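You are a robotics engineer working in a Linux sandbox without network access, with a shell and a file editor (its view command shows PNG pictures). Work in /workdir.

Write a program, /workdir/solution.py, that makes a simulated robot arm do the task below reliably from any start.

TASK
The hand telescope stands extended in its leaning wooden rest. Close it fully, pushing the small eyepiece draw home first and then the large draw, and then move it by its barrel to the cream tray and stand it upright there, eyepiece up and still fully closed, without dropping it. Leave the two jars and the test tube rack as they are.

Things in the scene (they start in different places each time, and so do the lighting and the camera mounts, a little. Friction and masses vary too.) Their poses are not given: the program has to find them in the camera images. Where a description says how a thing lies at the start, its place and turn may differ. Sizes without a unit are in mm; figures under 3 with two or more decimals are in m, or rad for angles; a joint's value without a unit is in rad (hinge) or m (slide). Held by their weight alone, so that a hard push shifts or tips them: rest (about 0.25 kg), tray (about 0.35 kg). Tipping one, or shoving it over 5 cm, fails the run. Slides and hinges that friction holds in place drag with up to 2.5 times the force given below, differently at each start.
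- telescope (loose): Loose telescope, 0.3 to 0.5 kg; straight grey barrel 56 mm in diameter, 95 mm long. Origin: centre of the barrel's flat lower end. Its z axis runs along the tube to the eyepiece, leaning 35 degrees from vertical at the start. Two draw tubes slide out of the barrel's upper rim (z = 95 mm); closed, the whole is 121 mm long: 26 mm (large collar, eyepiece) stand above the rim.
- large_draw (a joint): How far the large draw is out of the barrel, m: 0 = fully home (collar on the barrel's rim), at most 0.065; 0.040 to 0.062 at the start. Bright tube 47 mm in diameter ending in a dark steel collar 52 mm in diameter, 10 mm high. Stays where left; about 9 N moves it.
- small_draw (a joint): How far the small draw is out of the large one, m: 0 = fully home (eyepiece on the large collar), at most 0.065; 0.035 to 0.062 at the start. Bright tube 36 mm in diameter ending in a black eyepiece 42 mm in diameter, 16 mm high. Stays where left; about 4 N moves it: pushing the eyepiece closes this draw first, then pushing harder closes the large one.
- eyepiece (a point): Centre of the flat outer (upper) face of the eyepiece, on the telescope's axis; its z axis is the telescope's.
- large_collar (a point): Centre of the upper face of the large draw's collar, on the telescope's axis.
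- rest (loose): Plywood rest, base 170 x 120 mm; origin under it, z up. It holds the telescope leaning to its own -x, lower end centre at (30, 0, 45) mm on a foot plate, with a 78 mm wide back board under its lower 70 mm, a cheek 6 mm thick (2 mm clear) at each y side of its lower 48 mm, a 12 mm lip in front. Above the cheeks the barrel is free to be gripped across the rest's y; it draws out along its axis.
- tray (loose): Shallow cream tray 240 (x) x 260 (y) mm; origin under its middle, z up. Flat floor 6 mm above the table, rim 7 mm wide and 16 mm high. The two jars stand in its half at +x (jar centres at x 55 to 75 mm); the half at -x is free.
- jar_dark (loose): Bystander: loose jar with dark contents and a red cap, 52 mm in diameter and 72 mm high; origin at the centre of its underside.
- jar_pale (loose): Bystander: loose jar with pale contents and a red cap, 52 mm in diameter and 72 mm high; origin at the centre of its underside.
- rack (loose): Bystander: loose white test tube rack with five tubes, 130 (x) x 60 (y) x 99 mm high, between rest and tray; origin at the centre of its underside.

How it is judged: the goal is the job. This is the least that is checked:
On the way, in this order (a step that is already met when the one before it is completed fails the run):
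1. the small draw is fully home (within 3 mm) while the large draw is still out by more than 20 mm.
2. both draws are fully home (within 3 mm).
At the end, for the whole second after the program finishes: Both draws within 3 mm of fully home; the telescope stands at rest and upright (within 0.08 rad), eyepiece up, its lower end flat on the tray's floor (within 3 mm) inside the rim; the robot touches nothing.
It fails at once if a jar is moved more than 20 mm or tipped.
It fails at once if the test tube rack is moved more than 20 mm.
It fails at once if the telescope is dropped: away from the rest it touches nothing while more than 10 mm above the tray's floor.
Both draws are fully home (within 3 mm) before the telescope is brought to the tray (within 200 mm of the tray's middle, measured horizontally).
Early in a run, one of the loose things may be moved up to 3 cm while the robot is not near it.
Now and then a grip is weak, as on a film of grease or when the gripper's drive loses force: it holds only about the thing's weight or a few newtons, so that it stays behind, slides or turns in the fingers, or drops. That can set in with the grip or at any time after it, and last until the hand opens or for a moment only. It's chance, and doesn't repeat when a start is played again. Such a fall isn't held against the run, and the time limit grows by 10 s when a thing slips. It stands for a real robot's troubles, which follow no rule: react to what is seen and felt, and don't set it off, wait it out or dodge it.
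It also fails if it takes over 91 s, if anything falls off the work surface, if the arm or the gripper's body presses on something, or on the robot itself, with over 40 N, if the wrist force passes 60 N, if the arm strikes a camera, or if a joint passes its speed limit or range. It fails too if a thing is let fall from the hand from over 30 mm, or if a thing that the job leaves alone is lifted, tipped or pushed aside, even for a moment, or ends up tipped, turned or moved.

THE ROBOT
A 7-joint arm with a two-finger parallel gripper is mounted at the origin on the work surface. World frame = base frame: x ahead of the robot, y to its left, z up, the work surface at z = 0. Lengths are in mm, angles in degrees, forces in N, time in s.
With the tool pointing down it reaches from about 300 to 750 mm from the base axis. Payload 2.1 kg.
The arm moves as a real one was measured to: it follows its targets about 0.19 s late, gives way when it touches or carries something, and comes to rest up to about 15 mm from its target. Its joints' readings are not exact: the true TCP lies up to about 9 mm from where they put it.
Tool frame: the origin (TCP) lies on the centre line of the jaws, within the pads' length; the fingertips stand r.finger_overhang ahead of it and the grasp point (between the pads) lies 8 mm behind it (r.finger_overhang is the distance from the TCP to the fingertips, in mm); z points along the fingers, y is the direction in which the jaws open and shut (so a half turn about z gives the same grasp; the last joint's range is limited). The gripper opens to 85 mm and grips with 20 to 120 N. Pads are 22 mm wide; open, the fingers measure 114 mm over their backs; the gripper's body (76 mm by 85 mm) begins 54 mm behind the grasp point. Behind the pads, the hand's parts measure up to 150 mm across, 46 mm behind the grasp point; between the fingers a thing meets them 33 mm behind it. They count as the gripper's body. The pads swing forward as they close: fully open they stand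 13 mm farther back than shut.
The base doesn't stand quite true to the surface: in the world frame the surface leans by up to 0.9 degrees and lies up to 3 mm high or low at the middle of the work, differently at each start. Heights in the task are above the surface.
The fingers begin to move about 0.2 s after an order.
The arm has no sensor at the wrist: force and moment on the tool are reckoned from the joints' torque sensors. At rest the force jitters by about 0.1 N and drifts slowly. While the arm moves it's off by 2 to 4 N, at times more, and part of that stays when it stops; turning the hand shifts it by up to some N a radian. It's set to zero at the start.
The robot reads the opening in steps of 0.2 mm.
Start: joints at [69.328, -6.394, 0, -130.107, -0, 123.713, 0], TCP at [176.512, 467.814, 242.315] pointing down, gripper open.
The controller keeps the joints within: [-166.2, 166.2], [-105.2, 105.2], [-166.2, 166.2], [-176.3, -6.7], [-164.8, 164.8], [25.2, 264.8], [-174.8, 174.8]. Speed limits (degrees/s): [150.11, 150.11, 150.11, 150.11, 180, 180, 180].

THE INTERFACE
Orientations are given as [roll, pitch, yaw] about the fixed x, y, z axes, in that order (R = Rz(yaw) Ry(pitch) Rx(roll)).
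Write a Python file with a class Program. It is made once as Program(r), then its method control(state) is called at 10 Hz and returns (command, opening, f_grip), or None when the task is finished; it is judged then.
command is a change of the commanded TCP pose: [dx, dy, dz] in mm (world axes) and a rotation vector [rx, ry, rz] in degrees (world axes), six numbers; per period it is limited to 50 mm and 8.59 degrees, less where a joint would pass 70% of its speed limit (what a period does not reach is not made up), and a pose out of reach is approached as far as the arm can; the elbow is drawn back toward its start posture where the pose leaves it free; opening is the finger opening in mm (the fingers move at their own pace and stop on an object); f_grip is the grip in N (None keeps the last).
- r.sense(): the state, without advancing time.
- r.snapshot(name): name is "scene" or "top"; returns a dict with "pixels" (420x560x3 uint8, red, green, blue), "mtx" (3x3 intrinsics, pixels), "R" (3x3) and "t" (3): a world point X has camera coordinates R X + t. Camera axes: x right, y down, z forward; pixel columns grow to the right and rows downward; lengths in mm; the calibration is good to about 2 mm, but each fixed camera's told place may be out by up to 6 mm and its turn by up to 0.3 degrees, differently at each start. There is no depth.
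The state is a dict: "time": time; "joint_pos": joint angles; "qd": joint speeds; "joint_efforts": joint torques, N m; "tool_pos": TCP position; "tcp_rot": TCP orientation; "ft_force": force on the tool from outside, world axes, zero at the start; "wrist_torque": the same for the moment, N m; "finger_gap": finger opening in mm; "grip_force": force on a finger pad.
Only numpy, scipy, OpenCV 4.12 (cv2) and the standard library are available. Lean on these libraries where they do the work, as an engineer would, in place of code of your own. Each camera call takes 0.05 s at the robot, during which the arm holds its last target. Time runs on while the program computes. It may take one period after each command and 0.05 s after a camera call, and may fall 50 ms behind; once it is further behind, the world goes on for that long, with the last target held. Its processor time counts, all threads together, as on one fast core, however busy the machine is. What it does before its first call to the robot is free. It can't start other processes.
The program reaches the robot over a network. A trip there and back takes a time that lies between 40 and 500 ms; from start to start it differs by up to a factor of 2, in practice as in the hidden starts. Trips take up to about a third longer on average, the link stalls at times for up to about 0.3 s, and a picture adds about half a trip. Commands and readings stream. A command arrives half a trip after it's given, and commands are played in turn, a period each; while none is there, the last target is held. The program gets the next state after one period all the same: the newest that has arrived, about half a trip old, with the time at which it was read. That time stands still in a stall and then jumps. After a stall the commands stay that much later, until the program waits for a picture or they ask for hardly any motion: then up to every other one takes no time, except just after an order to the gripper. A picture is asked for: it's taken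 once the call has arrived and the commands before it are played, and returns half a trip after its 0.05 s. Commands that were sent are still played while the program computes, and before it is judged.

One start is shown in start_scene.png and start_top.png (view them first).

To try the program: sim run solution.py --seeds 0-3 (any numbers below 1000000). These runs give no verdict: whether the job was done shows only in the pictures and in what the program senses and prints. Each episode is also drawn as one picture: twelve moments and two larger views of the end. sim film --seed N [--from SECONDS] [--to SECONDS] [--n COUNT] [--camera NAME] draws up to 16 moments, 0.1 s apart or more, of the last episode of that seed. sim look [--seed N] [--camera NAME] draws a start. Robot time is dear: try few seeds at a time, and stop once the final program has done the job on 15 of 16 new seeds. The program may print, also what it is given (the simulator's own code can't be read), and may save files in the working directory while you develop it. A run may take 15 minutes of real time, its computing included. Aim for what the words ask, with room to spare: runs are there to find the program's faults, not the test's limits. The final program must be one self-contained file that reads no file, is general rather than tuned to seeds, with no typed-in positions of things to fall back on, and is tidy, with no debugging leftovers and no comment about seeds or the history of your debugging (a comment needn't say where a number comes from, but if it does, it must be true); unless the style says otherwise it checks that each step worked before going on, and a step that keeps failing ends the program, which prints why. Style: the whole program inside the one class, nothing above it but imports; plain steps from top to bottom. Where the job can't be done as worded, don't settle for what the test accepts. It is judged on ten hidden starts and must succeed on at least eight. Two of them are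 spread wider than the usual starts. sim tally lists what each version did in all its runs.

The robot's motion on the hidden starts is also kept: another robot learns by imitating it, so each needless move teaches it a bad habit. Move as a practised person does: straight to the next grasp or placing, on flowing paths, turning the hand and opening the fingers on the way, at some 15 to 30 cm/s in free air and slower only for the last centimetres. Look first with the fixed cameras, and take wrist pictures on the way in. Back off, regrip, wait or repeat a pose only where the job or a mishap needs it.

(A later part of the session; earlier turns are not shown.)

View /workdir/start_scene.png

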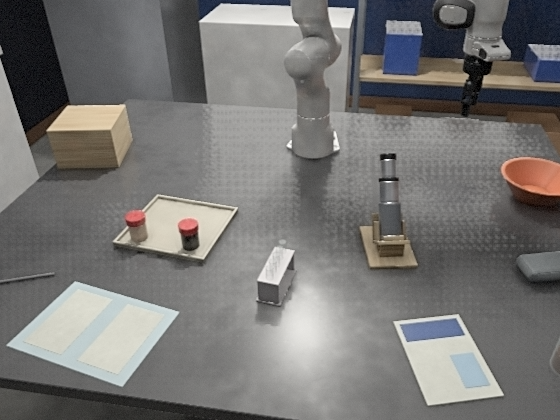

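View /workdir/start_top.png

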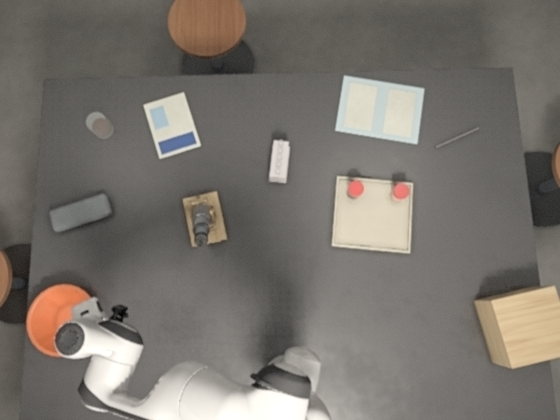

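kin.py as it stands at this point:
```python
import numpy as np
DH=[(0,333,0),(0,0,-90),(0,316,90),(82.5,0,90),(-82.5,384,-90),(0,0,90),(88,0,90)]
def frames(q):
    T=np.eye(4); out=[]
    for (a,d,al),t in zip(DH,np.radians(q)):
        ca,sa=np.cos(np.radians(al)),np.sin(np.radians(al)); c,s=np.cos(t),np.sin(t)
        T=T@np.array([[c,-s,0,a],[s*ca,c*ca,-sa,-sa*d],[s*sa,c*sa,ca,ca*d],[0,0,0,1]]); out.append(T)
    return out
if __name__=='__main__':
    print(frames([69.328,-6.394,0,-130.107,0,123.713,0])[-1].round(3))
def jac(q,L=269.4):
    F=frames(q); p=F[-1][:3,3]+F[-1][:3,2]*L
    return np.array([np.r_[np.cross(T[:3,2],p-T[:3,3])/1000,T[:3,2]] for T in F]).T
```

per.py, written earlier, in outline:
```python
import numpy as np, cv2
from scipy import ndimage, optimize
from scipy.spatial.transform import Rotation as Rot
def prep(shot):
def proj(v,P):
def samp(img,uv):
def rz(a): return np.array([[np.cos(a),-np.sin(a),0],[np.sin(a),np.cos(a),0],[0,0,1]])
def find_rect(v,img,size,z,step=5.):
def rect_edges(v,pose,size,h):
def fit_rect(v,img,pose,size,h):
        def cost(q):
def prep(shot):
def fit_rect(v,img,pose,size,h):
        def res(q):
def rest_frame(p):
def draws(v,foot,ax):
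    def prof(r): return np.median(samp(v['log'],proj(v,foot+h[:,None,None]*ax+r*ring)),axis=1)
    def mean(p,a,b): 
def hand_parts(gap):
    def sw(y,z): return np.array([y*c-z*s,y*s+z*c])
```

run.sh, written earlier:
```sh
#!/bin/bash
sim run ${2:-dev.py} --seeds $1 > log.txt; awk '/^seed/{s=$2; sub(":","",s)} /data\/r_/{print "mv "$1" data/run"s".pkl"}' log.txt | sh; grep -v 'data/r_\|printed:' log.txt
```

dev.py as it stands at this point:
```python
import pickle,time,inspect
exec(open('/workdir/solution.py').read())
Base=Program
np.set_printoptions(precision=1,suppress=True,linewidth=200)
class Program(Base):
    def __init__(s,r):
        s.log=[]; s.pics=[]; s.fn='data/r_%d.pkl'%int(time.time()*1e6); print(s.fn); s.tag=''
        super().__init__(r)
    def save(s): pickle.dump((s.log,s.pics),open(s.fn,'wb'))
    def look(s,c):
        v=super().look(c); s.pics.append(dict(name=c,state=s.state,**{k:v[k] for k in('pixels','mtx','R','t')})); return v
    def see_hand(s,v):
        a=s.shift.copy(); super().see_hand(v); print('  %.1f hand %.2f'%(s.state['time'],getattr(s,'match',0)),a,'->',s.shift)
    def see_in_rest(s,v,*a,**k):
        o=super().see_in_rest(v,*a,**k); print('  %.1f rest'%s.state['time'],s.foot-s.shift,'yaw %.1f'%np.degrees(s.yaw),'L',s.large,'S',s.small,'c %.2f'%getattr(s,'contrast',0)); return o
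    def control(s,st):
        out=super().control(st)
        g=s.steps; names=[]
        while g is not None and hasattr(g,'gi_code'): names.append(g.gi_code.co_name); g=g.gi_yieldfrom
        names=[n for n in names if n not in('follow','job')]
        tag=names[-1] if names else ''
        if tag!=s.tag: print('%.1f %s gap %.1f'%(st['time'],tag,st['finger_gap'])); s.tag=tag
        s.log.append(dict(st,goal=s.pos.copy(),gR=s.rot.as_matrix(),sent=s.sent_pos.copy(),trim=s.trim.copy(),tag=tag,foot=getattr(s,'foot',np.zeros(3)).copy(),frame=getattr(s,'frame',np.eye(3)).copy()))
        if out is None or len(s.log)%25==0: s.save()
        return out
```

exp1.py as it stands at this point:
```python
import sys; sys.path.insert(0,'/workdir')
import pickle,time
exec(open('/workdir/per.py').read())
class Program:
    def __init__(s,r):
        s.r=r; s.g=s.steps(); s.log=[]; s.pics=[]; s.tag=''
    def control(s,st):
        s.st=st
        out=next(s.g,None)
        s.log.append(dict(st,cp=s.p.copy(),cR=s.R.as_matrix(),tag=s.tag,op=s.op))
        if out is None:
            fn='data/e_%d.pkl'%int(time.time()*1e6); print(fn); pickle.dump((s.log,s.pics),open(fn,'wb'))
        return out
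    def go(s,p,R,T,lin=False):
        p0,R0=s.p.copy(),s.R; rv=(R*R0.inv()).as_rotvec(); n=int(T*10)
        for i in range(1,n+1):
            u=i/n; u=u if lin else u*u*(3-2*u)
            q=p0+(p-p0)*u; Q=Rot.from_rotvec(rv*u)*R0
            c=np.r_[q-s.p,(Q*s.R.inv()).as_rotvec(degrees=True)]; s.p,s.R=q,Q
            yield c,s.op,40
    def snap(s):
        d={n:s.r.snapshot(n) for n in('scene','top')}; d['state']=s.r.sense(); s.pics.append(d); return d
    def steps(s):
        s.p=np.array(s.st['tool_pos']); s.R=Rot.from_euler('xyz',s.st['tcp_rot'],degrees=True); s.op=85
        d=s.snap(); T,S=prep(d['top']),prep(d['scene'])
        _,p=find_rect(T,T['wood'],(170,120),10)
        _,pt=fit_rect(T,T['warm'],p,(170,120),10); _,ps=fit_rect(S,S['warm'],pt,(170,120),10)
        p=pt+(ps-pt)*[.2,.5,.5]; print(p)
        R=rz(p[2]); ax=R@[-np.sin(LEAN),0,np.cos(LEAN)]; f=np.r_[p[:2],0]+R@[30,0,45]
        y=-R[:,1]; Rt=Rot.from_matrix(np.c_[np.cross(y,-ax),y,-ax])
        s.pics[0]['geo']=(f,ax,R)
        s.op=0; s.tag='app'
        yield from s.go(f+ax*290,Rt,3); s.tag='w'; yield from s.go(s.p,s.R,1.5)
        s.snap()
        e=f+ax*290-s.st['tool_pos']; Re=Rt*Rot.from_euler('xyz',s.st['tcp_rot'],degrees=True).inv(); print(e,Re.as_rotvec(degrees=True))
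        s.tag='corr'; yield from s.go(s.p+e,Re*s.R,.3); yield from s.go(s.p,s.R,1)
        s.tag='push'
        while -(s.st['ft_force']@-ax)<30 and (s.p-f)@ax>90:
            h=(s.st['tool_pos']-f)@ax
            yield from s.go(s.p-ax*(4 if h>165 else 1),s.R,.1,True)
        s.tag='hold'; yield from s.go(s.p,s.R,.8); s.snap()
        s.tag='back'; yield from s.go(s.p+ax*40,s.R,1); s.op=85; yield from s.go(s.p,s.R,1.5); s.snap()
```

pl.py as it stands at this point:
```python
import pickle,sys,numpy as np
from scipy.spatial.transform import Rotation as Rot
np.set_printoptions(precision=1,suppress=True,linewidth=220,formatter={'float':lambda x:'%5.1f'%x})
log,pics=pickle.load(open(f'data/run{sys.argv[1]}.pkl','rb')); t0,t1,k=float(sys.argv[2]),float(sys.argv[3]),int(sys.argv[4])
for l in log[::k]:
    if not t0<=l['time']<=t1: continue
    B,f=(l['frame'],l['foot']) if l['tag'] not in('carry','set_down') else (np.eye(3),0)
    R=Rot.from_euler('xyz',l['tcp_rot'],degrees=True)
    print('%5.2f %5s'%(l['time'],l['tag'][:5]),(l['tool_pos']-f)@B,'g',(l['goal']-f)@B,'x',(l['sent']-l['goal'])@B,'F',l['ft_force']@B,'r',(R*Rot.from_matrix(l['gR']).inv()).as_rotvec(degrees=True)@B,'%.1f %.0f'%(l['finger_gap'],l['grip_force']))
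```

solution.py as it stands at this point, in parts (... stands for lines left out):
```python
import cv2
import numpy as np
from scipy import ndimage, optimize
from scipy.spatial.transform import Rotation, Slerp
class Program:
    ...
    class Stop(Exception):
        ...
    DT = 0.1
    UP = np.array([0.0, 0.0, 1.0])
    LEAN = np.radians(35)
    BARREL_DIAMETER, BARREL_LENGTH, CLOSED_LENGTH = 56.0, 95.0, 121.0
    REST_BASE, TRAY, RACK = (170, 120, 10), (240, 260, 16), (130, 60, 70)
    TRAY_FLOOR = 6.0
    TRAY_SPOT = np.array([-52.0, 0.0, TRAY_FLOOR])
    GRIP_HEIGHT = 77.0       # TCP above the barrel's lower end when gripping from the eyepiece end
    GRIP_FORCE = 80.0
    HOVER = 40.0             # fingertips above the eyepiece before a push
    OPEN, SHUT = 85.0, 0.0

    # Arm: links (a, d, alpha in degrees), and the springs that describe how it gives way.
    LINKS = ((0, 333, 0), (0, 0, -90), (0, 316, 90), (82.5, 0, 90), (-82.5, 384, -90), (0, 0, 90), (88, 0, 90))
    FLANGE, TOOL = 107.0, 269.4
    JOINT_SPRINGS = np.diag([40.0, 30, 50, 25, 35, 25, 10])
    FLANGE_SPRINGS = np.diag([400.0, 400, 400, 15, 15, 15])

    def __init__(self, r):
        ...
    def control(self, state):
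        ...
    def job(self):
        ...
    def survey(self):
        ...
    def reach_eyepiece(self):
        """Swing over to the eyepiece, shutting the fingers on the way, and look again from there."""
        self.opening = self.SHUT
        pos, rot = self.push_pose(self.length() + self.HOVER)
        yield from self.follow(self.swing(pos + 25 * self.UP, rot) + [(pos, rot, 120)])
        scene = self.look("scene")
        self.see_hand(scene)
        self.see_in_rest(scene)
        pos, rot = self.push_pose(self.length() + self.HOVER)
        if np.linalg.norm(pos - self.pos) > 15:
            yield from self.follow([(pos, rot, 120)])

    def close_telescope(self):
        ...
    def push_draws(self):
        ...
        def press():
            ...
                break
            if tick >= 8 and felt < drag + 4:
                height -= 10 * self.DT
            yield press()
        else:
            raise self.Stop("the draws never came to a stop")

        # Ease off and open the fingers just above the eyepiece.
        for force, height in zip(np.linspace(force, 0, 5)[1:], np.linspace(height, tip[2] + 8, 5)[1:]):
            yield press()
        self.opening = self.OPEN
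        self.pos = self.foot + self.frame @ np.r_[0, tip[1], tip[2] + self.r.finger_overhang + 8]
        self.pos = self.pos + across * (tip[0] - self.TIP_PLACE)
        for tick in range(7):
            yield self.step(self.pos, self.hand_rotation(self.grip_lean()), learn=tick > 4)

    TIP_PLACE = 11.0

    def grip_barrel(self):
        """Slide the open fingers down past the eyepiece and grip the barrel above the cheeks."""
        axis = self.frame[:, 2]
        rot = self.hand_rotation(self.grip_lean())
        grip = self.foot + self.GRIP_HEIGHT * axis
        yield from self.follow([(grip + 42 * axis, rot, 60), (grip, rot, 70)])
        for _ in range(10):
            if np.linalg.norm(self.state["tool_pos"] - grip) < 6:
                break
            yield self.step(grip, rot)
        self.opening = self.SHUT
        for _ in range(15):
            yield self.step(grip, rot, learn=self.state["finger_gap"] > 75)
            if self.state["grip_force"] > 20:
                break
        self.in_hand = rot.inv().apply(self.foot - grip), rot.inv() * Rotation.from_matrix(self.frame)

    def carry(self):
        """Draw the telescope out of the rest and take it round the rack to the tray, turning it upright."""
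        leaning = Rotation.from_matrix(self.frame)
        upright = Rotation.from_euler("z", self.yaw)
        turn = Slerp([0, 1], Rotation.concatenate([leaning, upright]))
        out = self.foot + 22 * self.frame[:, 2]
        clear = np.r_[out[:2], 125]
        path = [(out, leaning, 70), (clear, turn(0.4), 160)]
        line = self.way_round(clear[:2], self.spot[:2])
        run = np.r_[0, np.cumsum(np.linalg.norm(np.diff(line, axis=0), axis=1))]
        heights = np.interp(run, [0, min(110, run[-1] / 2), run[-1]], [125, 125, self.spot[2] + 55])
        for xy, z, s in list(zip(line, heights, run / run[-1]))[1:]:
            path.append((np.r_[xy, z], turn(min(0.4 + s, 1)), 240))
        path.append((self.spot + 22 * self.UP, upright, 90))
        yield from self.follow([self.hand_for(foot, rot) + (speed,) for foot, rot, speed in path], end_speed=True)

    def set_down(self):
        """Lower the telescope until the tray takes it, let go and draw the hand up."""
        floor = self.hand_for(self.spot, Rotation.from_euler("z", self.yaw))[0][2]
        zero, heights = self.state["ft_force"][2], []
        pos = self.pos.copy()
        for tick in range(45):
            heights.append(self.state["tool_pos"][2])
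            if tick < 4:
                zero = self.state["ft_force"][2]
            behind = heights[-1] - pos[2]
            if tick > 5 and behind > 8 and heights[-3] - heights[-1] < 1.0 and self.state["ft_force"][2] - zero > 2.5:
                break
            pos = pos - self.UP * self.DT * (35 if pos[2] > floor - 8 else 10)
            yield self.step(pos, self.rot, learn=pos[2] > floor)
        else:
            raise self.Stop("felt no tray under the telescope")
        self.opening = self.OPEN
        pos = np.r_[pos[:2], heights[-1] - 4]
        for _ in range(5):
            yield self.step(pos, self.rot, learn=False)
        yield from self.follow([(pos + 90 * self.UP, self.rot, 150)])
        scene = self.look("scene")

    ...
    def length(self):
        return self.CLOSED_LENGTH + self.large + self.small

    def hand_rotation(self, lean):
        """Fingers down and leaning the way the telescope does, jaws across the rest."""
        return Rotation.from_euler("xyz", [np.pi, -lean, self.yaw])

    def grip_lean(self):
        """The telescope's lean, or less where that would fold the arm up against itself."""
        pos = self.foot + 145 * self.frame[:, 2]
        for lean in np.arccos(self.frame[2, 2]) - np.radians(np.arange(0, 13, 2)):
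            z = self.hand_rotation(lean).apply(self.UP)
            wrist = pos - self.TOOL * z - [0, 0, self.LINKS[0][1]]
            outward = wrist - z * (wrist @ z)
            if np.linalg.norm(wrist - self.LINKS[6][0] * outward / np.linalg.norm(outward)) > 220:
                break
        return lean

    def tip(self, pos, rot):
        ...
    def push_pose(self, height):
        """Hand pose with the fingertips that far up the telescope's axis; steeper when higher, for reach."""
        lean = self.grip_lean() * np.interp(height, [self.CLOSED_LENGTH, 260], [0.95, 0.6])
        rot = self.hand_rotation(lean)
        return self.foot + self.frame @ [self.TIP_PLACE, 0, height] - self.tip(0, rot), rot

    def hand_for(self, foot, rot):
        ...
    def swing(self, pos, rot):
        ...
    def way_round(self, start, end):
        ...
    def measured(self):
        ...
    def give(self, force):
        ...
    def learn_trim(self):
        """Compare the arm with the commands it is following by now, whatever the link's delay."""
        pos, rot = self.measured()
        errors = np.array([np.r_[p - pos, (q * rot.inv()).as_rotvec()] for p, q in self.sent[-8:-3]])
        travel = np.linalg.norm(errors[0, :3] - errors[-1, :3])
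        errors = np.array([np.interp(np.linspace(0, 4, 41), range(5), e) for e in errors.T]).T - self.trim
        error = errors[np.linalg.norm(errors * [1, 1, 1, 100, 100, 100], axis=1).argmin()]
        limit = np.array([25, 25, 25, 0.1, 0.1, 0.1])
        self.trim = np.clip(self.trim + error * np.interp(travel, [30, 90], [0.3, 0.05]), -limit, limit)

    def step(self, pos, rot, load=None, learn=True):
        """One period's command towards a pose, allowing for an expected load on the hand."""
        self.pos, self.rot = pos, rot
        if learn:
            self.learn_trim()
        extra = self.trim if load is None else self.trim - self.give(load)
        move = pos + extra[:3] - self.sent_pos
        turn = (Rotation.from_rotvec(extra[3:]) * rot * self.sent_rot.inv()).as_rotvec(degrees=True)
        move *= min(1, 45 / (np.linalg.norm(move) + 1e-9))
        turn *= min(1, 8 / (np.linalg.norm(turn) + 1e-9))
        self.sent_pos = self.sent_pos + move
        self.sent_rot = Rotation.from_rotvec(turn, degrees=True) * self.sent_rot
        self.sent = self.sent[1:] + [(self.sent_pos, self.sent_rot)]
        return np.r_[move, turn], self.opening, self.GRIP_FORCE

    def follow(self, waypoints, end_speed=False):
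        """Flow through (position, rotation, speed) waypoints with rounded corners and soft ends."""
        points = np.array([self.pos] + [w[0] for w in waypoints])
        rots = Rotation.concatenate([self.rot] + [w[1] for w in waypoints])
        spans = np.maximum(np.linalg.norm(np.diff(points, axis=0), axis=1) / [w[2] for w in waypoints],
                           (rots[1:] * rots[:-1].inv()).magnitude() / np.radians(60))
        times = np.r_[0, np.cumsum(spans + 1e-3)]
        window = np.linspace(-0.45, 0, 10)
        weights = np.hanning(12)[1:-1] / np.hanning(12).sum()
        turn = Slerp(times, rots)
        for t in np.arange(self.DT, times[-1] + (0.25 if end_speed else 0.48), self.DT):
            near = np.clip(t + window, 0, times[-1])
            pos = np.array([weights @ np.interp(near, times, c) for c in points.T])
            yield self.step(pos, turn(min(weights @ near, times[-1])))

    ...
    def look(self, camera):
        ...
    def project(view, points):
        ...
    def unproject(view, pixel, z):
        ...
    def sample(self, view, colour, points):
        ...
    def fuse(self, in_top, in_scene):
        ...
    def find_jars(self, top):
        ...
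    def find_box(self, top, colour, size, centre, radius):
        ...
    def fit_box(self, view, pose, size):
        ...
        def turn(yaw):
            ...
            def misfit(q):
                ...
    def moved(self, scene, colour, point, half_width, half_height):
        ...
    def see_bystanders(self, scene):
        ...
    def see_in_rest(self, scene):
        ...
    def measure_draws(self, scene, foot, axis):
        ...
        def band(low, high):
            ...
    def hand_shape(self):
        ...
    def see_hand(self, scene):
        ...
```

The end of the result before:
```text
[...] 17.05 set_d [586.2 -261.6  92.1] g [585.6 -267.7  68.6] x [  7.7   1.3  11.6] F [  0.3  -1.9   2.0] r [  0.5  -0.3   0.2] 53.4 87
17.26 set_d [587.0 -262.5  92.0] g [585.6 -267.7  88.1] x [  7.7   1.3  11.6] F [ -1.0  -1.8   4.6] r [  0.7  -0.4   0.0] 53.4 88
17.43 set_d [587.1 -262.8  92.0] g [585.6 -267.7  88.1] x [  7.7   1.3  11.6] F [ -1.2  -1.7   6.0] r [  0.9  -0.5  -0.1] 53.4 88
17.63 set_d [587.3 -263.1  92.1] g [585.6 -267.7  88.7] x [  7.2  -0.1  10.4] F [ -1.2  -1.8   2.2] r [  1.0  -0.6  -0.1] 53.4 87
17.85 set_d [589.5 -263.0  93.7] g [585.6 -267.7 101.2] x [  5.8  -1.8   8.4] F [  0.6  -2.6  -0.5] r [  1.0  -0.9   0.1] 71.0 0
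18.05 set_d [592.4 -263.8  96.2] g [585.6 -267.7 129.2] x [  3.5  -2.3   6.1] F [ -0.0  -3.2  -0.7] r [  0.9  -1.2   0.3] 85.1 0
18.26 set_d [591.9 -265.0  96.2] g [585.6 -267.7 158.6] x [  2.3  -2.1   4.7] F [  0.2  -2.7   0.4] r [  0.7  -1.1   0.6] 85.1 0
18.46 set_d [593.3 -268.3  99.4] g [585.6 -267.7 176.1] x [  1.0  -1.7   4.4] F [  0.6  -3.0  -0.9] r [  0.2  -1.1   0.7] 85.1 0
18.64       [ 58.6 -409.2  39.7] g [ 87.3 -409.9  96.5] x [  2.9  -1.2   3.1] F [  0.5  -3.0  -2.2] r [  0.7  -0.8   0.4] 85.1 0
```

```bash
cd /workdir; cat > t6.py <<'E'
from kin import *
import pickle
from scipy.spatial.transform import Rotation as Rot
np.set_printoptions(precision=1,suppress=True,linewidth=200,formatter={'float':lambda x:'%5.0f'%x})
q0=np.array([69.328,-6.394,0,-130.107,0,123.713,0]); VM=np.array([150.11]*4+[180]*3)*.07
def fk(q):
    T=frames(q)[-1]; return T[:3,3]+T[:3,2]*269.4,Rot.from_matrix(T[:3,:3])
def cmds(fn):
    log,_=pickle.load(open(fn,'rb'))
    if 'cp' in log[0]: P=[l['cp'] for l in log]; R=[Rot.from_matrix(l['cR']) for l in log]
    else: P=[l['sent'] for l in log]; R=[Rot.from_rotvec(l['trim'][3:])*Rot.from_matrix(l['gR']) for l in log]
    return np.diff(P,axis=0),[b*a.inv() for a,b in zip(R,R[1:])],np.array([l['joint_pos'] for l in log])
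def emu(dP,dR,w,k):
    q=q0.copy(); out=[q]
    for dp,dr in zip(dP,dR):
        p,R=fk(q); p=p+dp; R=dr*R; n=q.copy()
        J=jac(q); n=n+(np.eye(7)-np.linalg.pinv(J)@J)@(w*(q0-q))*k
        for _ in range(3):
            a,A=fk(n); J=jac(n); e=np.r_[(p-a)/1000,(R*A.inv()).as_rotvec()]
            n=n+np.degrees(J.T@np.linalg.solve(J@J.T+1e-5*np.eye(6),e))
        q=q+(n-q)/max(1,np.max(abs(n-q)/VM)); out.append(q)
    return np.array(out)
if __name__=='__main__':
  D=[cmds(f) for f in('data/e_1799215431558474.pkl','data/e_1799215431334607.pkl','data/run5.pkl','data/run6.pkl')]
  for w in ([1]*7,[0,1,1,1,1,1,1],[0,1,1,1,1,1,0],[0,0,1,0,0,0,0],[0,0,1,0,1,0,0],[0,1,1,1,0,0,0],[0,0,0,0,1,0,0]):
    for k in (0,.03,.1,.2) if sum(w)==7 else (.03,.1,.2):
        print(w,k,[round(float(np.sqrt(np.mean((emu(dP,dR,np.array(w),k)[:-6]-Q[6:])**2))),1) for dP,dR,Q in D])
E
OMP_NUM_THREADS=1 python3 t6.py; python3 - <<'E'
import sys; sys.path.insert(0,'/workdir')
from t6 import *
for f in('data/e_1799215431558474.pkl','data/e_1799215431334607.pkl','data/run6.pkl'):
    _,_,Q=cmds(f)
    for q in Q[::12]:
        n=np.linalg.svd(jac(q))[2][-1]; print(q,n*np.sign(n[2])*100)
    print()
E
```

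```text
[1, 1, 1, 1, 1, 1, 1] 0 [3.4, 13.3, 49.6, 6.2]
[1, 1, 1, 1, 1, 1, 1] 0.03 [13.7, 11.0, 16.3, 17.5]
[1, 1, 1, 1, 1, 1, 1] 0.1 [25.8, 43.9, 18.3, 24.0]
[1, 1, 1, 1, 1, 1, 1] 0.2 [28.8, 45.0, 20.1, 25.2]
[0, 1, 1, 1, 1, 1, 1] 0.03 [2.6, 46.5, 11.9, 9.6]
[0, 1, 1, 1, 1, 1, 1] 0.1 [19.4, 48.3, 45.0, 18.9]
[0, 1, 1, 1, 1, 1, 1] 0.2 [27.4, 48.7, 45.0, 22.4]
[0, 1, 1, 1, 1, 1, 0] 0.03 [1.9, 42.9, 7.4, 2.6]
[0, 1, 1, 1, 1, 1, 0] 0.1 [1.9, 44.5, 43.7, 2.4]
[0, 1, 1, 1, 1, 1, 0] 0.2 [3.3, 45.0, 43.3, 3.3]
[0, 0, 1, 0, 0, 0, 0] 0.03 [3.9, 5.5, 14.3, 3.9]
[0, 0, 1, 0, 0, 0, 0] 0.1 [4.3, 36.8, 10.8, 6.7]
[0, 0, 1, 0, 0, 0, 0] 0.2 [4.4, 39.6, 11.1, 7.4]
[0, 0, 1, 0, 1, 0, 0] 0.03 [1.3, 43.6, 7.3, 4.2]
[0, 0, 1, 0, 1, 0, 0] 0.1 [8.1, 44.7, 41.4, 6.0]
[0, 0, 1, 0, 1, 0, 0] 0.2 [16.7, 44.9, 64.7, 9.5]
[0, 1, 1, 1, 0, 0, 0] 0.03 [3.9, 5.8, 13.9, 4.0]
[0, 1, 1, 1, 0, 0, 0] 0.1 [4.3, 34.5, 10.9, 6.7]
[0, 1, 1, 1, 0, 0, 0] 0.2 [4.4, 34.4, 11.7, 7.3]
[0, 0, 0, 0, 1, 0, 0] 0.03 [2.3, 47.3, 10.5, 12.8]
[0, 0, 0, 0, 1, 0, 0] 0.1 [13.4, 53.2, 46.8, 19.5]
[0, 0, 0, 0, 1, 0, 0] 0.2 [57.8, 54.7, 47.6, 21.2]
[   69    -6     0  -130     0   124    -0] [  -71    -0    70     0     9    -0    -7]
[   66    -9    -1  -134    -4   128     7] [  -70     0    69    -0    14     1   -10]
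[   45   -17    -2  -144   -25   145    41] [  -66    -0    65    -2    30     8   -21]
[   30   -14     4  -143   -40   151    67] [  -68    -2    66    -3    26    10   -18]
[   27   -14     6  -143   -40   151    67] [  -67    -2    66    -3    26    10   -18]
[   26   -14     7  -142   -40   152    67] [  -67    -3    66    -3    26    10   -18]
[   23    -8     8  -141   -46   156    72] [  -70    -2    69    -2    16     7   -11]
[   22    -1     7  -137   -56   159    79] [  -71    -0    71    -0     2     1    -1]
[   24     6     2  -132   -64   162    86] [  -69     1    71     1   -10    -6     6]
[   27    13    -3  -128   -68   165    90] [  -67    -0    70     3   -19   -12    10]
[   31    15    -7  -126   -69   166    90] [  -66    -1    69     3   -22   -14    12]
[   33    17   -10  -125   -69   167    91] [  -65    -3    68     4   -26   -16    14]
[   35    17   -13  -124   -69   168    91] [  -64    -4    68     4   -27   -16    15]
[   36    16   -13  -127   -67   168    90] [  -65    -3    68     4   -26   -15    15]

[   69    -6     0  -130     0   124    -0] [  -71    -0    70     0     9    -0    -7]
[   64   -20    -1  -144    -6   125    12] [  -67     0    65    -1    27     2   -22]
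[   19   -68   -16  -175   -36   125    32] [  -48    10    46    -6    55    28   -40]
[   -3   -46   -28  -166   -53   149    48] [  -50    17    48    -7    52    31   -35]
[   -6   -45   -27  -166   -52   150    48] [  -50    15    48    -7    53    30   -35]
[   -7   -45   -25  -166   -50   152    47] [  -49    13    48    -7    54    28   -37]
[  -13   -35   -23  -166   -50   162    47] [  -47     8    51    -7    56    22   -39]
[  -26   -22   -12  -163   -54   175    52] [  -46     1    52    -8    56    15   -42]
[  -58   -10    17  -153   -85   184    84] [  -70    -4    68    -2    14    12    -8]
[  -55    -1    14  -143  -110   183   108] [  -71    -0    71     0    -1     1     2]
[  -54     2    14  -141  -115   182   113] [  -71     0    70    -1     4    -2    -6]
[  -57     4    17  -139  -118   181   116] [  -70     1    70    -3     9    -4   -13]
[  -61     6    22  -138  -119   180   117] [  -69     2    69    -4    11    -6   -16]
[  -64     5    24  -139  -114   180   112] [  -70     2    70    -3     8    -6   -12]
[  -58     3    18  -142  -110   181   108] [  -71     1    71    -1     4    -3    -5]

[   69    -6     0  -130    -0   124    -0] [  -71    -0    70    -0     9     0    -7]
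[   63    -7    -4  -128    -4   124    11] [  -71     1    69    -0    10     1    -7]
[   40    -6   -13  -127   -19   134    47] [  -71     2    69    -1    10     2    -7]
[   30     3   -11  -128   -28   147    60] [  -70    -1    71     0    -6    -2     4]
[   27     7   -10  -128   -38   154    68] [  -69    -1    70     2   -15    -5    10]
[   27    14   -12  -126   -46   159    76] [  -66    -3    67     3   -27   -10    18]
[   30    16   -15  -125   -50   162    81] [  -64    -4    66     4   -32   -13    20]
[   32    16   -17  -125   -55   162    86] [  -64    -5    67     4   -30   -14    18]
[   30    24   -19  -120   -57   166    87] [  -58    -7    61     6   -43   -18    27]
[   31    25   -20  -120   -57   168    87] [  -56    -7    59     7   -46   -19    29]
[   27    22   -14  -119   -38   162    70] [  -57    -4    58     5   -46   -13    31]
[    6     1    -8  -134    -4   142    21] [  -71    -0    71     0    -3    -0     2]
[  -12    21   -12  -112     6   134    -8] [  -62    -5    66    -1   -35     2    23]
[  -18    29    -7  -106     6   134    -9] [  -58    -4    63    -1   -43     3    27]
[  -20    29    -5  -105     4   134    -8] [  -58    -3    64    -1   -43     2    27]
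```

```bash
cd /workdir; cat > t7.py <<'E'
from t6 import *
from per import rest_frame
from scipy.spatial.transform import Slerp
import itertools
from multiprocessing import Pool
def tool(yaw,lean): return Rot.from_euler('xyz',[180,-lean,yaw],degrees=True)
def go(q,p,R,n,w,k,cyl=False):
    p0,R0=fk(q); sl=Slerp([0,1],Rot.concatenate([R0,R])); m=0; sv=9
    c0=np.array([np.hypot(*p0[:2]),np.arctan2(p0[1],p0[0]),p0[2]]);c1=np.array([np.hypot(*p[:2]),np.arctan2(p[1],p[0]),p[2]])
    for u in np.linspace(0,1,n+1)[1:]:
        c=c0+(c1-c0)*u; pp=np.array([c[0]*np.cos(c[1]),c[0]*np.sin(c[1]),c[2]]); o=q
        J=jac(q); q=q+(np.eye(7)-np.linalg.pinv(J)@J)@(w*(q0-q))*k
        for _ in range(2):
            a,A=fk(q); J=jac(q); e=np.r_[(pp-a)/1000,(sl(u)*A.inv()).as_rotvec()]
            q=q+np.degrees(J.T@np.linalg.solve(J@J.T+1e-5*np.eye(6),e))
        m=max(m,np.max(abs(q-o)/VM)); sv=min(sv,np.linalg.svd(J*np.array([1,1,1,.3,.3,.3])[:,None])[1][-1])
    return q,m,sv
def case(a):
    (x,y,yaw),lam=a; w=np.array([0,1,1,1,1,1,0]);k=.04
    f,B=rest_frame([x,y,np.radians(yaw)]); ax=B[:,2]; R=tool(yaw,lam)
    q,m0,s0=go(q0,f+ax*290,R,30,w,k); q,m1,s1=go(q,f+ax*132,R,35,w,k); q,m2,s2=go(q,f+ax*77,R,15,w,k); qg=q
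    q,m3,s3=go(q,f+ax*99,R,4,w,k); q,m4,s4=go(q,f+ax*22+[0,0,62]+Rot.from_euler('xyz',[0,-21,yaw],degrees=True).apply([0,0,77]),tool(yaw,lam-14),5,w,k)
    return max(m0,m1,m2,m3,m4),min(s1,s2,s3,s4),qg[5],qg[3],abs(qg[6])
rng=np.random.default_rng(0)
C=[(rng.uniform(430,700),rng.uniform(90,360)*rng.choice([-1,1]),rng.uniform(-60,60)) for _ in range(100)]
C=[c for c in C if np.hypot(*c[:2])<740]
with Pool(4) as P:
  for lam in (35,25,20,15,10,0):
    r=np.array(P.map(case,[(c,lam) for c in C]))
    print(lam,'speed',np.percentile(r[:,0],[50,90,97,100]).round(2).tolist(),'sv',np.percentile(r[:,1],[0,3,10,50]).round(3).tolist(),r[:,2].max(),r[:,3].min(),r[:,4].max(),[np.round(C[i]).tolist() for i in np.argsort(-r[:,0])[:3]])
E
OMP_NUM_THREADS=1 python3 t7.py
```

```text
35 speed [0.79, 2.0, 3.34, 118.81] sv [0.003, 0.006, 0.02, 0.05] 204.49846974113473 -164.02593718116623 135.16577477917411 [[516.0, 141.0, 21.0], [464.0, -286.0, -37.0], [529.0, 111.0, 18.0]]
25 speed [0.56, 1.37, 1.75, 2.37] sv [0.005, 0.016, 0.035, 0.071] 182.45338712841968 -155.86727297634823 123.92338398724449 [[491.0, -188.0, -10.0], [450.0, -219.0, -9.0], [450.0, 225.0, 29.0]]
20 speed [0.5, 0.76, 0.9, 0.93] sv [0.025, 0.033, 0.045, 0.084] 175.9712361595546 -156.26219366599634 119.13649094758165 [[513.0, 163.0, 44.0], [432.0, 299.0, 11.0], [446.0, -181.0, -42.0]]
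15 speed [0.48, 0.55, 0.58, 0.65] sv [0.049, 0.054, 0.062, 0.093] 167.5691971650973 -154.56943903027312 113.6111834062766 [[670.0, -312.0, -32.0], [647.0, -339.0, -28.0], [436.0, -134.0, 46.0]]
10 speed [0.48, 0.57, 0.63, 0.79] sv [0.069, 0.073, 0.079, 0.096] 159.48720648347117 -151.37644551320713 107.34836562198807 [[670.0, -312.0, -32.0], [647.0, -339.0, -28.0], [643.0, 306.0, 36.0]]
0 speed [0.48, 0.76, 1.01, 2.65] sv [0.016, 0.048, 0.068, 0.102] 146.02200074606904 -146.58940768749596 93.02667683243871 [[670.0, -312.0, -32.0], [647.0, -339.0, -28.0], [699.0, 185.0, -13.0]]
```

```bash
cd /workdir; cat > t8.py <<'E'
from per import *
import pickle,sys
np.set_printoptions(precision=1,suppress=True)
dbg=[]
for s in sys.argv[1:]:
    log,pics=pickle.load(open(f'data/run{s}.pkl','rb'))
    for p in pics[2:5]: print(s,find_hand(prep(p),p['state'],dbg),p['state']['time'],p['state']['finger_gap'])
cv2.imwrite('all.png',cv2.resize(np.vstack([np.hstack(dbg[i:i+3]) for i in range(0,len(dbg),3)])[:,:,::-1],None,fx=1.5,fy=1.5))
E
python3 t8.py 5 6
```

View /workdir/all.png

```text
5 (0.2691483497619629, array([  0. , -11.7])) 5.1667 0.0
5 (0.28754422068595886, array([-2.7, -0.9])) 11.2167 85.077
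5 (0.22142812609672546, array([2.6, 4.3])) 20.2 85.077
6 (0.3265458345413208, array([ 0.8, -5.4])) 3.8 0.0
6 (0.3099585771560669, array([0. , 6.2])) 9.3583 84.87
6 (0.26807332038879395, array([2.5, 9.9])) 19.1417 85.077
```

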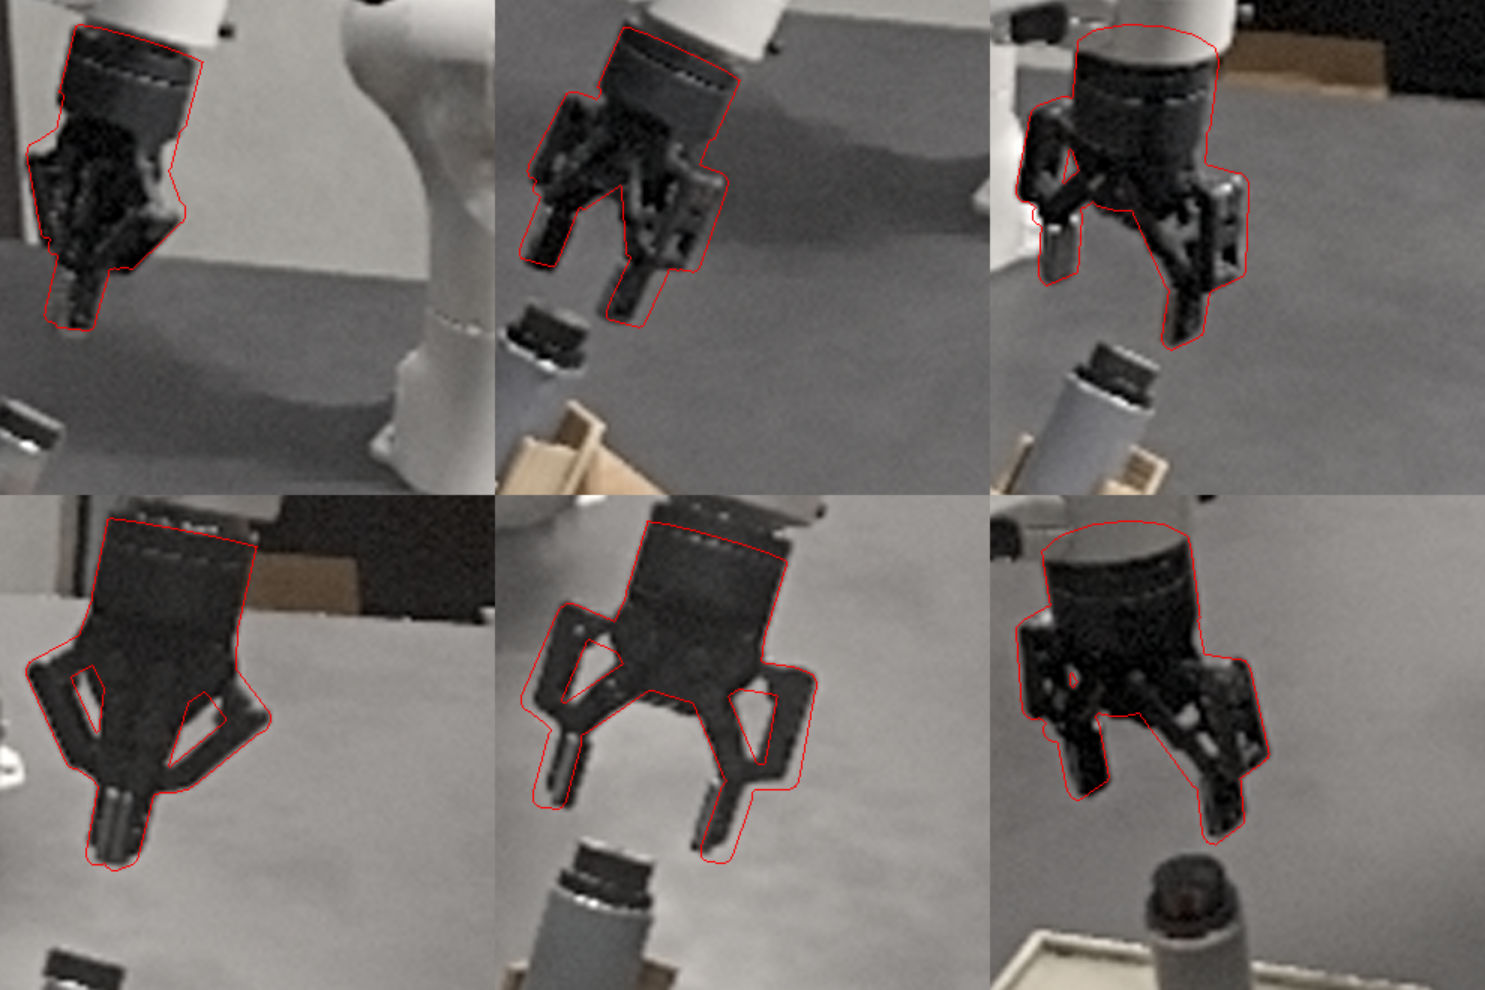

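```bash
cd /workdir; python3 - <<'E'
import re
s=open('solution.py').read()
def sub(a,b,c=1):
    global s
    assert a in s,a
    s=s.replace(a,b)
def cut(a,b,new):
    global s
    i=s.index(a); j=s.index(b,i); s=s[:i]+new+s[j:]
sub("    GRIP_FORCE = 80.0\n","    GRIP_FORCE = 80.0\n    HAND_LEAN = np.radians(15)\n    WEIGHT = np.array([0.0, 0.0, -4.0])\n")
sub("] * 10      #","] * 12      #")
sub('''+ [(pos, rot, 120)])
        scene''','''+ [(pos, rot, 120)])
        yield from self.hold(3)
        scene''')
cut("        # Ease off and open","    TIP_PLACE",'''        # Ease off and open the fingers just above the eyepiece.
        for tick, share in enumerate((0.75, 0.5, 0.25, 0)):
            force, height = share * (drag + 5), share * height + (1 - share) * (tip[2] + 8)
            if tick == 2:
                self.opening = self.OPEN
            yield press()
        yield from self.hold(8, learn=False)

''')
sub("rot = self.hand_rotation(self.grip_lean())\n        grip","rot = self.hand_rotation(self.HAND_LEAN)\n        grip")
cut("    def grip_lean","    def tip(","")
cut("        lean = self.grip_lean() *","        return self.foot + self.frame @ [self.TIP","        rot = self.hand_rotation(self.HAND_LEAN)\n")
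sub("out = self.foot + 22 *","out = self.foot + 32 *")
sub("(out, leaning, 70)","(out, leaning, 90)")
sub("np.r_[out[:2], 125]","np.r_[out[:2], 130]"); sub("[125, 125,","[130, 130,")
sub("end_speed=True)","end_speed=True, load=self.WEIGHT)")
sub("yield self.step(pos, self.rot, learn=pos[2] > floor)","yield self.step(pos, self.rot, self.WEIGHT, learn=pos[2] > floor)")
sub("for p, q in self.sent[-8:-3]])","for p, q in self.sent[-11:-3]])")
sub("np.interp(np.linspace(0, 4, 41), range(5), e)","np.interp(np.linspace(0, 7, 71), range(8), e)")
sub("[30, 90], [0.3, 0.05]","[50, 150], [0.3, 0.05]")
sub("        limit = np.array([25, 25, 25, 0.1, 0.1, 0.1])\n","        self.astray = np.linalg.norm(error[:3])\n        limit = np.array([60, 60, 60, 0.3, 0.3, 0.3])\n")
sub('''        self.sent = self.sent[1:] + [(self.sent_pos, self.sent_rot)]
''','''        borne = extra - self.trim
        self.sent = self.sent[1:] + [(self.sent_pos - borne[:3], Rotation.from_rotvec(-borne[3:]) * self.sent_rot)]
''')
sub("    def follow(self, waypoints, end_speed=False):",'''    def hold(self, ticks, learn=True):
        for _ in range(ticks):
            yield self.step(self.pos, self.rot, learn=learn)

    def follow(self, waypoints, end_speed=False, load=None):''')
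sub("turn(min(weights @ near, times[-1])))","turn(min(weights @ near, times[-1])), load)")
sub('''self.rot, 150)])
        scene''','''self.rot, 150)])
        yield from self.hold(2)
        scene''')
open('solution.py','w').write(s)
d=open('dev.py').read().replace("tag=tag,","tag=tag,astray=getattr(s,'astray',0),")
d=d.replace("if out is None or len","""if out is None:
            g=np.array([(l['time'],l['grip_force'],l['finger_gap']) for l in s.log if l['tag']=='carry'])
            if len(g): print('carry grip min %.0f gap %.1f..%.1f'%(g[:,1].min(),g[:,2].min(),g[:,2].max()),'astray',{t:round(max(l['astray'] for l in s.log if l['tag']==t)) for t in {l['tag'] for l in s.log}})
        if out is None or len""")
open('dev.py','w').write(d)
E
sed -i "s/l\['grip_force'\]))/l['grip_force']),'%.0f'%l.get('astray',0))/" pl.py; ./run.sh 0-5
```

```text
seed 0: ran (21.82 s, 0.25 s of it while the program computed)
  peaks (forces smoothed over 0.04 s; joint_speed as a share of its limit): {'wrist_N': 17.1, 'joint_speed': 0.38}
      0.5 rest [643.6 170.6  45. ] yaw -46.9 L 58.0 S 52.5 c 1.78
    0.0 reach_eyepiece gap 85.5
    3.4 hold gap 0.0
      4.1 hand 0.19 [19.2  0.5  3.7] -> [21.9 -5.9 -2.1]
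      4.1 rest [643.6 170.6  45. ] yaw -47.2 L 58.5 S 52.5 c 1.79
    3.7 push_draws gap 0.0
    8.8 hold gap 0.0
      10.0 hand 0.28 [21.9 -5.9 -2.1] -> [20.5 -5.2 -0.2]
      10.0 rest [644.6 170.   45. ] yaw -47.1 L 2.0 S 0.0 c 1.28
    9.7 grip_barrel gap 83.2
    13.2 carry gap 54.0
    16.8 set_down gap 54.0
    19.9 hold gap 85.1
    20.1  gap 85.1
    carry grip min 85 gap 54.0..54.0 astray {'': 4, 'carry': 9, 'hold': 5, 'grip_barrel': 5, 'push_draws': 4, 'reach_eyepiece': 3, 'set_down': 11}
seed 1: ran (25.05 s, 0.23 s of it while the program computed)
  peaks (forces smoothed over 0.04 s; joint_speed as a share of its limit): {'wrist_N': 20.68, 'joint_speed': 0.26}
      0.8 rest [ 549.9 -296.6   45. ] yaw 38.0 L 48.5 S 60.5 c 1.29
    0.0 reach_eyepiece gap 85.5
    5.5 hold gap 0.0
      6.3 hand 0.32 [-4.8  5.1 -0.8] -> [-2.7 -6.4  6.9]
      6.3 rest [ 550.1 -296.6   45. ] yaw 37.5 L 49.0 S 60.0 c 1.29
    5.8 push_draws gap 0.0
    11.9 hold gap -0.0
      13.3 hand 0.38 [-2.7 -6.4  6.9] -> [-2.7 -6.5  6.9]
      13.3 rest [ 550.2 -296.7   45. ] yaw 37.8 L -0.5 S 0.0 c 0.84
    12.7 grip_barrel gap 68.9
    16.5 carry gap 52.0
    20.0 set_down gap 52.0
    22.8 hold gap 85.1
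    23.1  gap 85.1
    carry grip min 84 gap 52.0..52.0 astray {'': 6, 'hold': 6, 'push_draws': 4, 'reach_eyepiece': 5, 'set_down': 7, 'carry': 11, 'grip_barrel': 5}
seed 2: ran (24.39 s, 0.24 s of it while the program computed)
  peaks (forces smoothed over 0.04 s; joint_speed as a share of its limit): {'wrist_N': 20.88, 'joint_speed': 0.33}
      0.7 rest [501.4 109.6  45. ] yaw -42.9 L 61.0 S 56.0 c 1.45
    0.0 reach_eyepiece gap 85.5
    3.5 hold gap 0.0
      4.3 hand 0.13 [ 5.4 -1.9  0.8] -> [ 5.6 13.7  0.8]
      4.3 rest [499.4 109.6  45. ] yaw -42.4 L 59.5 S 56.5 c 1.74
    3.8 push_draws gap 0.0
    11.6 hold gap -0.0
      12.8 hand 0.29 [ 5.6 13.7  0.8] -> [ 4.6 -6.   3.3]
      12.8 rest [506.1 105.   45. ] yaw -45.0 L 2.0 S 0.0 c 1.32
    12.4 grip_barrel gap 72.2
    16.1 carry gap 53.6
    18.9 set_down gap 53.6
    22.1 hold gap 85.1
    22.3  gap 85.1
    carry grip min 85 gap 53.6..53.6 astray {'hold': 7, '': 7, 'set_down': 7, 'push_draws': 7, 'reach_eyepiece': 7, 'carry': 7, 'grip_barrel': 5}
seed 3: ran (32.46 s, 0.25 s of it while the program computed)
  peaks (forces smoothed over 0.04 s; joint_speed as a share of its limit): {'wrist_N': 19.21, 'joint_speed': 0.33}
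      0.6 rest [ 495. -183.   45.] yaw 24.1 L 45.5 S 41.5 c 1.38
    0.0 reach_eyepiece gap 85.5
    4.5 hold gap 0.0
      5.2 hand 0.14 [-4.  -3.3 -0.7] -> [-6.6 -0.8  2.9]
      5.2 rest [ 495.9 -183.1   45. ] yaw 24.1 L 46.0 S 41.5 c 1.35
    4.8 push_draws gap 0.0
    20.1 hold gap -0.0
      21.2 hand 0.28 [-6.6 -0.8  2.9] -> [-5.4 -4.2  2.8]
      21.2 rest [ 495.2 -183.2   45. ] yaw 24.1 L 0.0 S 54.5 c 0.84
    20.9 grip_barrel gap 80.1
    24.3 carry gap 51.3
    27.6 set_down gap 51.3
    30.5 hold gap 85.1
    30.7  gap 85.1
    carry grip min 83 gap 51.3..51.3 astray {'': 3, 'set_down': 8, 'push_draws': 4, 'hold': 8, 'carry': 8, 'grip_barrel': 5, 'reach_eyepiece': 5}
seed 4: ran (24.02 s, 0.24 s of it while the program computed)
  peaks (forces smoothed over 0.04 s; joint_speed as a share of its limit): {'wrist_N': 19.31, 'joint_speed': 0.35}
      0.8 rest [638.6 269.3  45. ] yaw -1.2 L 55.5 S 38.5 c 1.77
    0.0 reach_eyepiece gap 85.5
    3.0 hold gap 0.0
      3.8 hand 0.24 [ 8.6 -0.8  1.6] -> [10.3 -2.2 -2. ]
      3.8 rest [639.4 269.3  45. ] yaw -1.2 L 56.0 S 38.0 c 1.78
    3.3 push_draws gap 0.0
    10.3 hold gap -0.0
      11.6 hand 0.41 [10.3 -2.2 -2. ] -> [ 9.9 -2.9 -1.3]
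      11.6 rest [654.5 269.9  45. ] yaw -2.5 L 0.5 S 0.0 c 1.16
    11.1 grip_barrel gap 53.2
    14.9 carry gap 53.8
    18.9 set_down gap 53.8
    21.8 hold gap 85.1
    22.1  gap 85.1
    carry grip min 84 gap 53.8..53.8 astray {'': 5, 'set_down': 10, 'carry': 11, 'reach_eyepiece': 5, 'hold': 5, 'grip_barrel': 7, 'push_draws': 4}
seed 5: ran (23.22 s, 0.23 s of it while the program computed)
  peaks (forces smoothed over 0.04 s; joint_speed as a share of its limit): {'wrist_N': 18.24, 'joint_speed': 0.39}
      0.9 rest [ 508.  -311.3   45. ] yaw -37.2 L 60.5 S 35.5 c 1.90
    0.0 reach_eyepiece gap 85.5
    4.7 hold gap 0.0
      5.5 hand 0.25 [-1.8  2.8 -0.3] -> [ 1.4 -0.7 -4.3]
      5.5 rest [ 507.7 -311.7   45. ] yaw -37.9 L 60.5 S 35.5 c 1.92
    5.0 push_draws gap 0.0
    10.3 hold gap -0.0
      11.6 hand 0.27 [ 1.4 -0.7 -4.3] -> [ 0.4 -1.9 -2.1]
      11.6 rest [ 507.9 -311.5   45. ] yaw -37.8 L 0.0 S 0.0 c 1.61
    11.1 grip_barrel gap 74.5
    14.8 carry gap 53.4
    18.0 set_down gap 53.4
    21.1 hold gap 85.1
    21.3  gap 85.1
    carry grip min 84 gap 53.4..53.4 astray {'push_draws': 4, '': 5, 'reach_eyepiece': 8, 'hold': 6, 'grip_barrel': 5, 'carry': 10, 'set_down': 5}
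seed 0 drawn, picture: /workdir/pics/film_36_0.png
seed 1 drawn, picture: /workdir/pics/film_36_1.png
seed 2 drawn, picture: /workdir/pics/film_36_2.png
seed 3 drawn, picture: /workdir/pics/film_36_3.png
seed 4 drawn, picture: /workdir/pics/film_36_4.png
seed 5 drawn, picture: /workdir/pics/film_36_5.png
6 run
```

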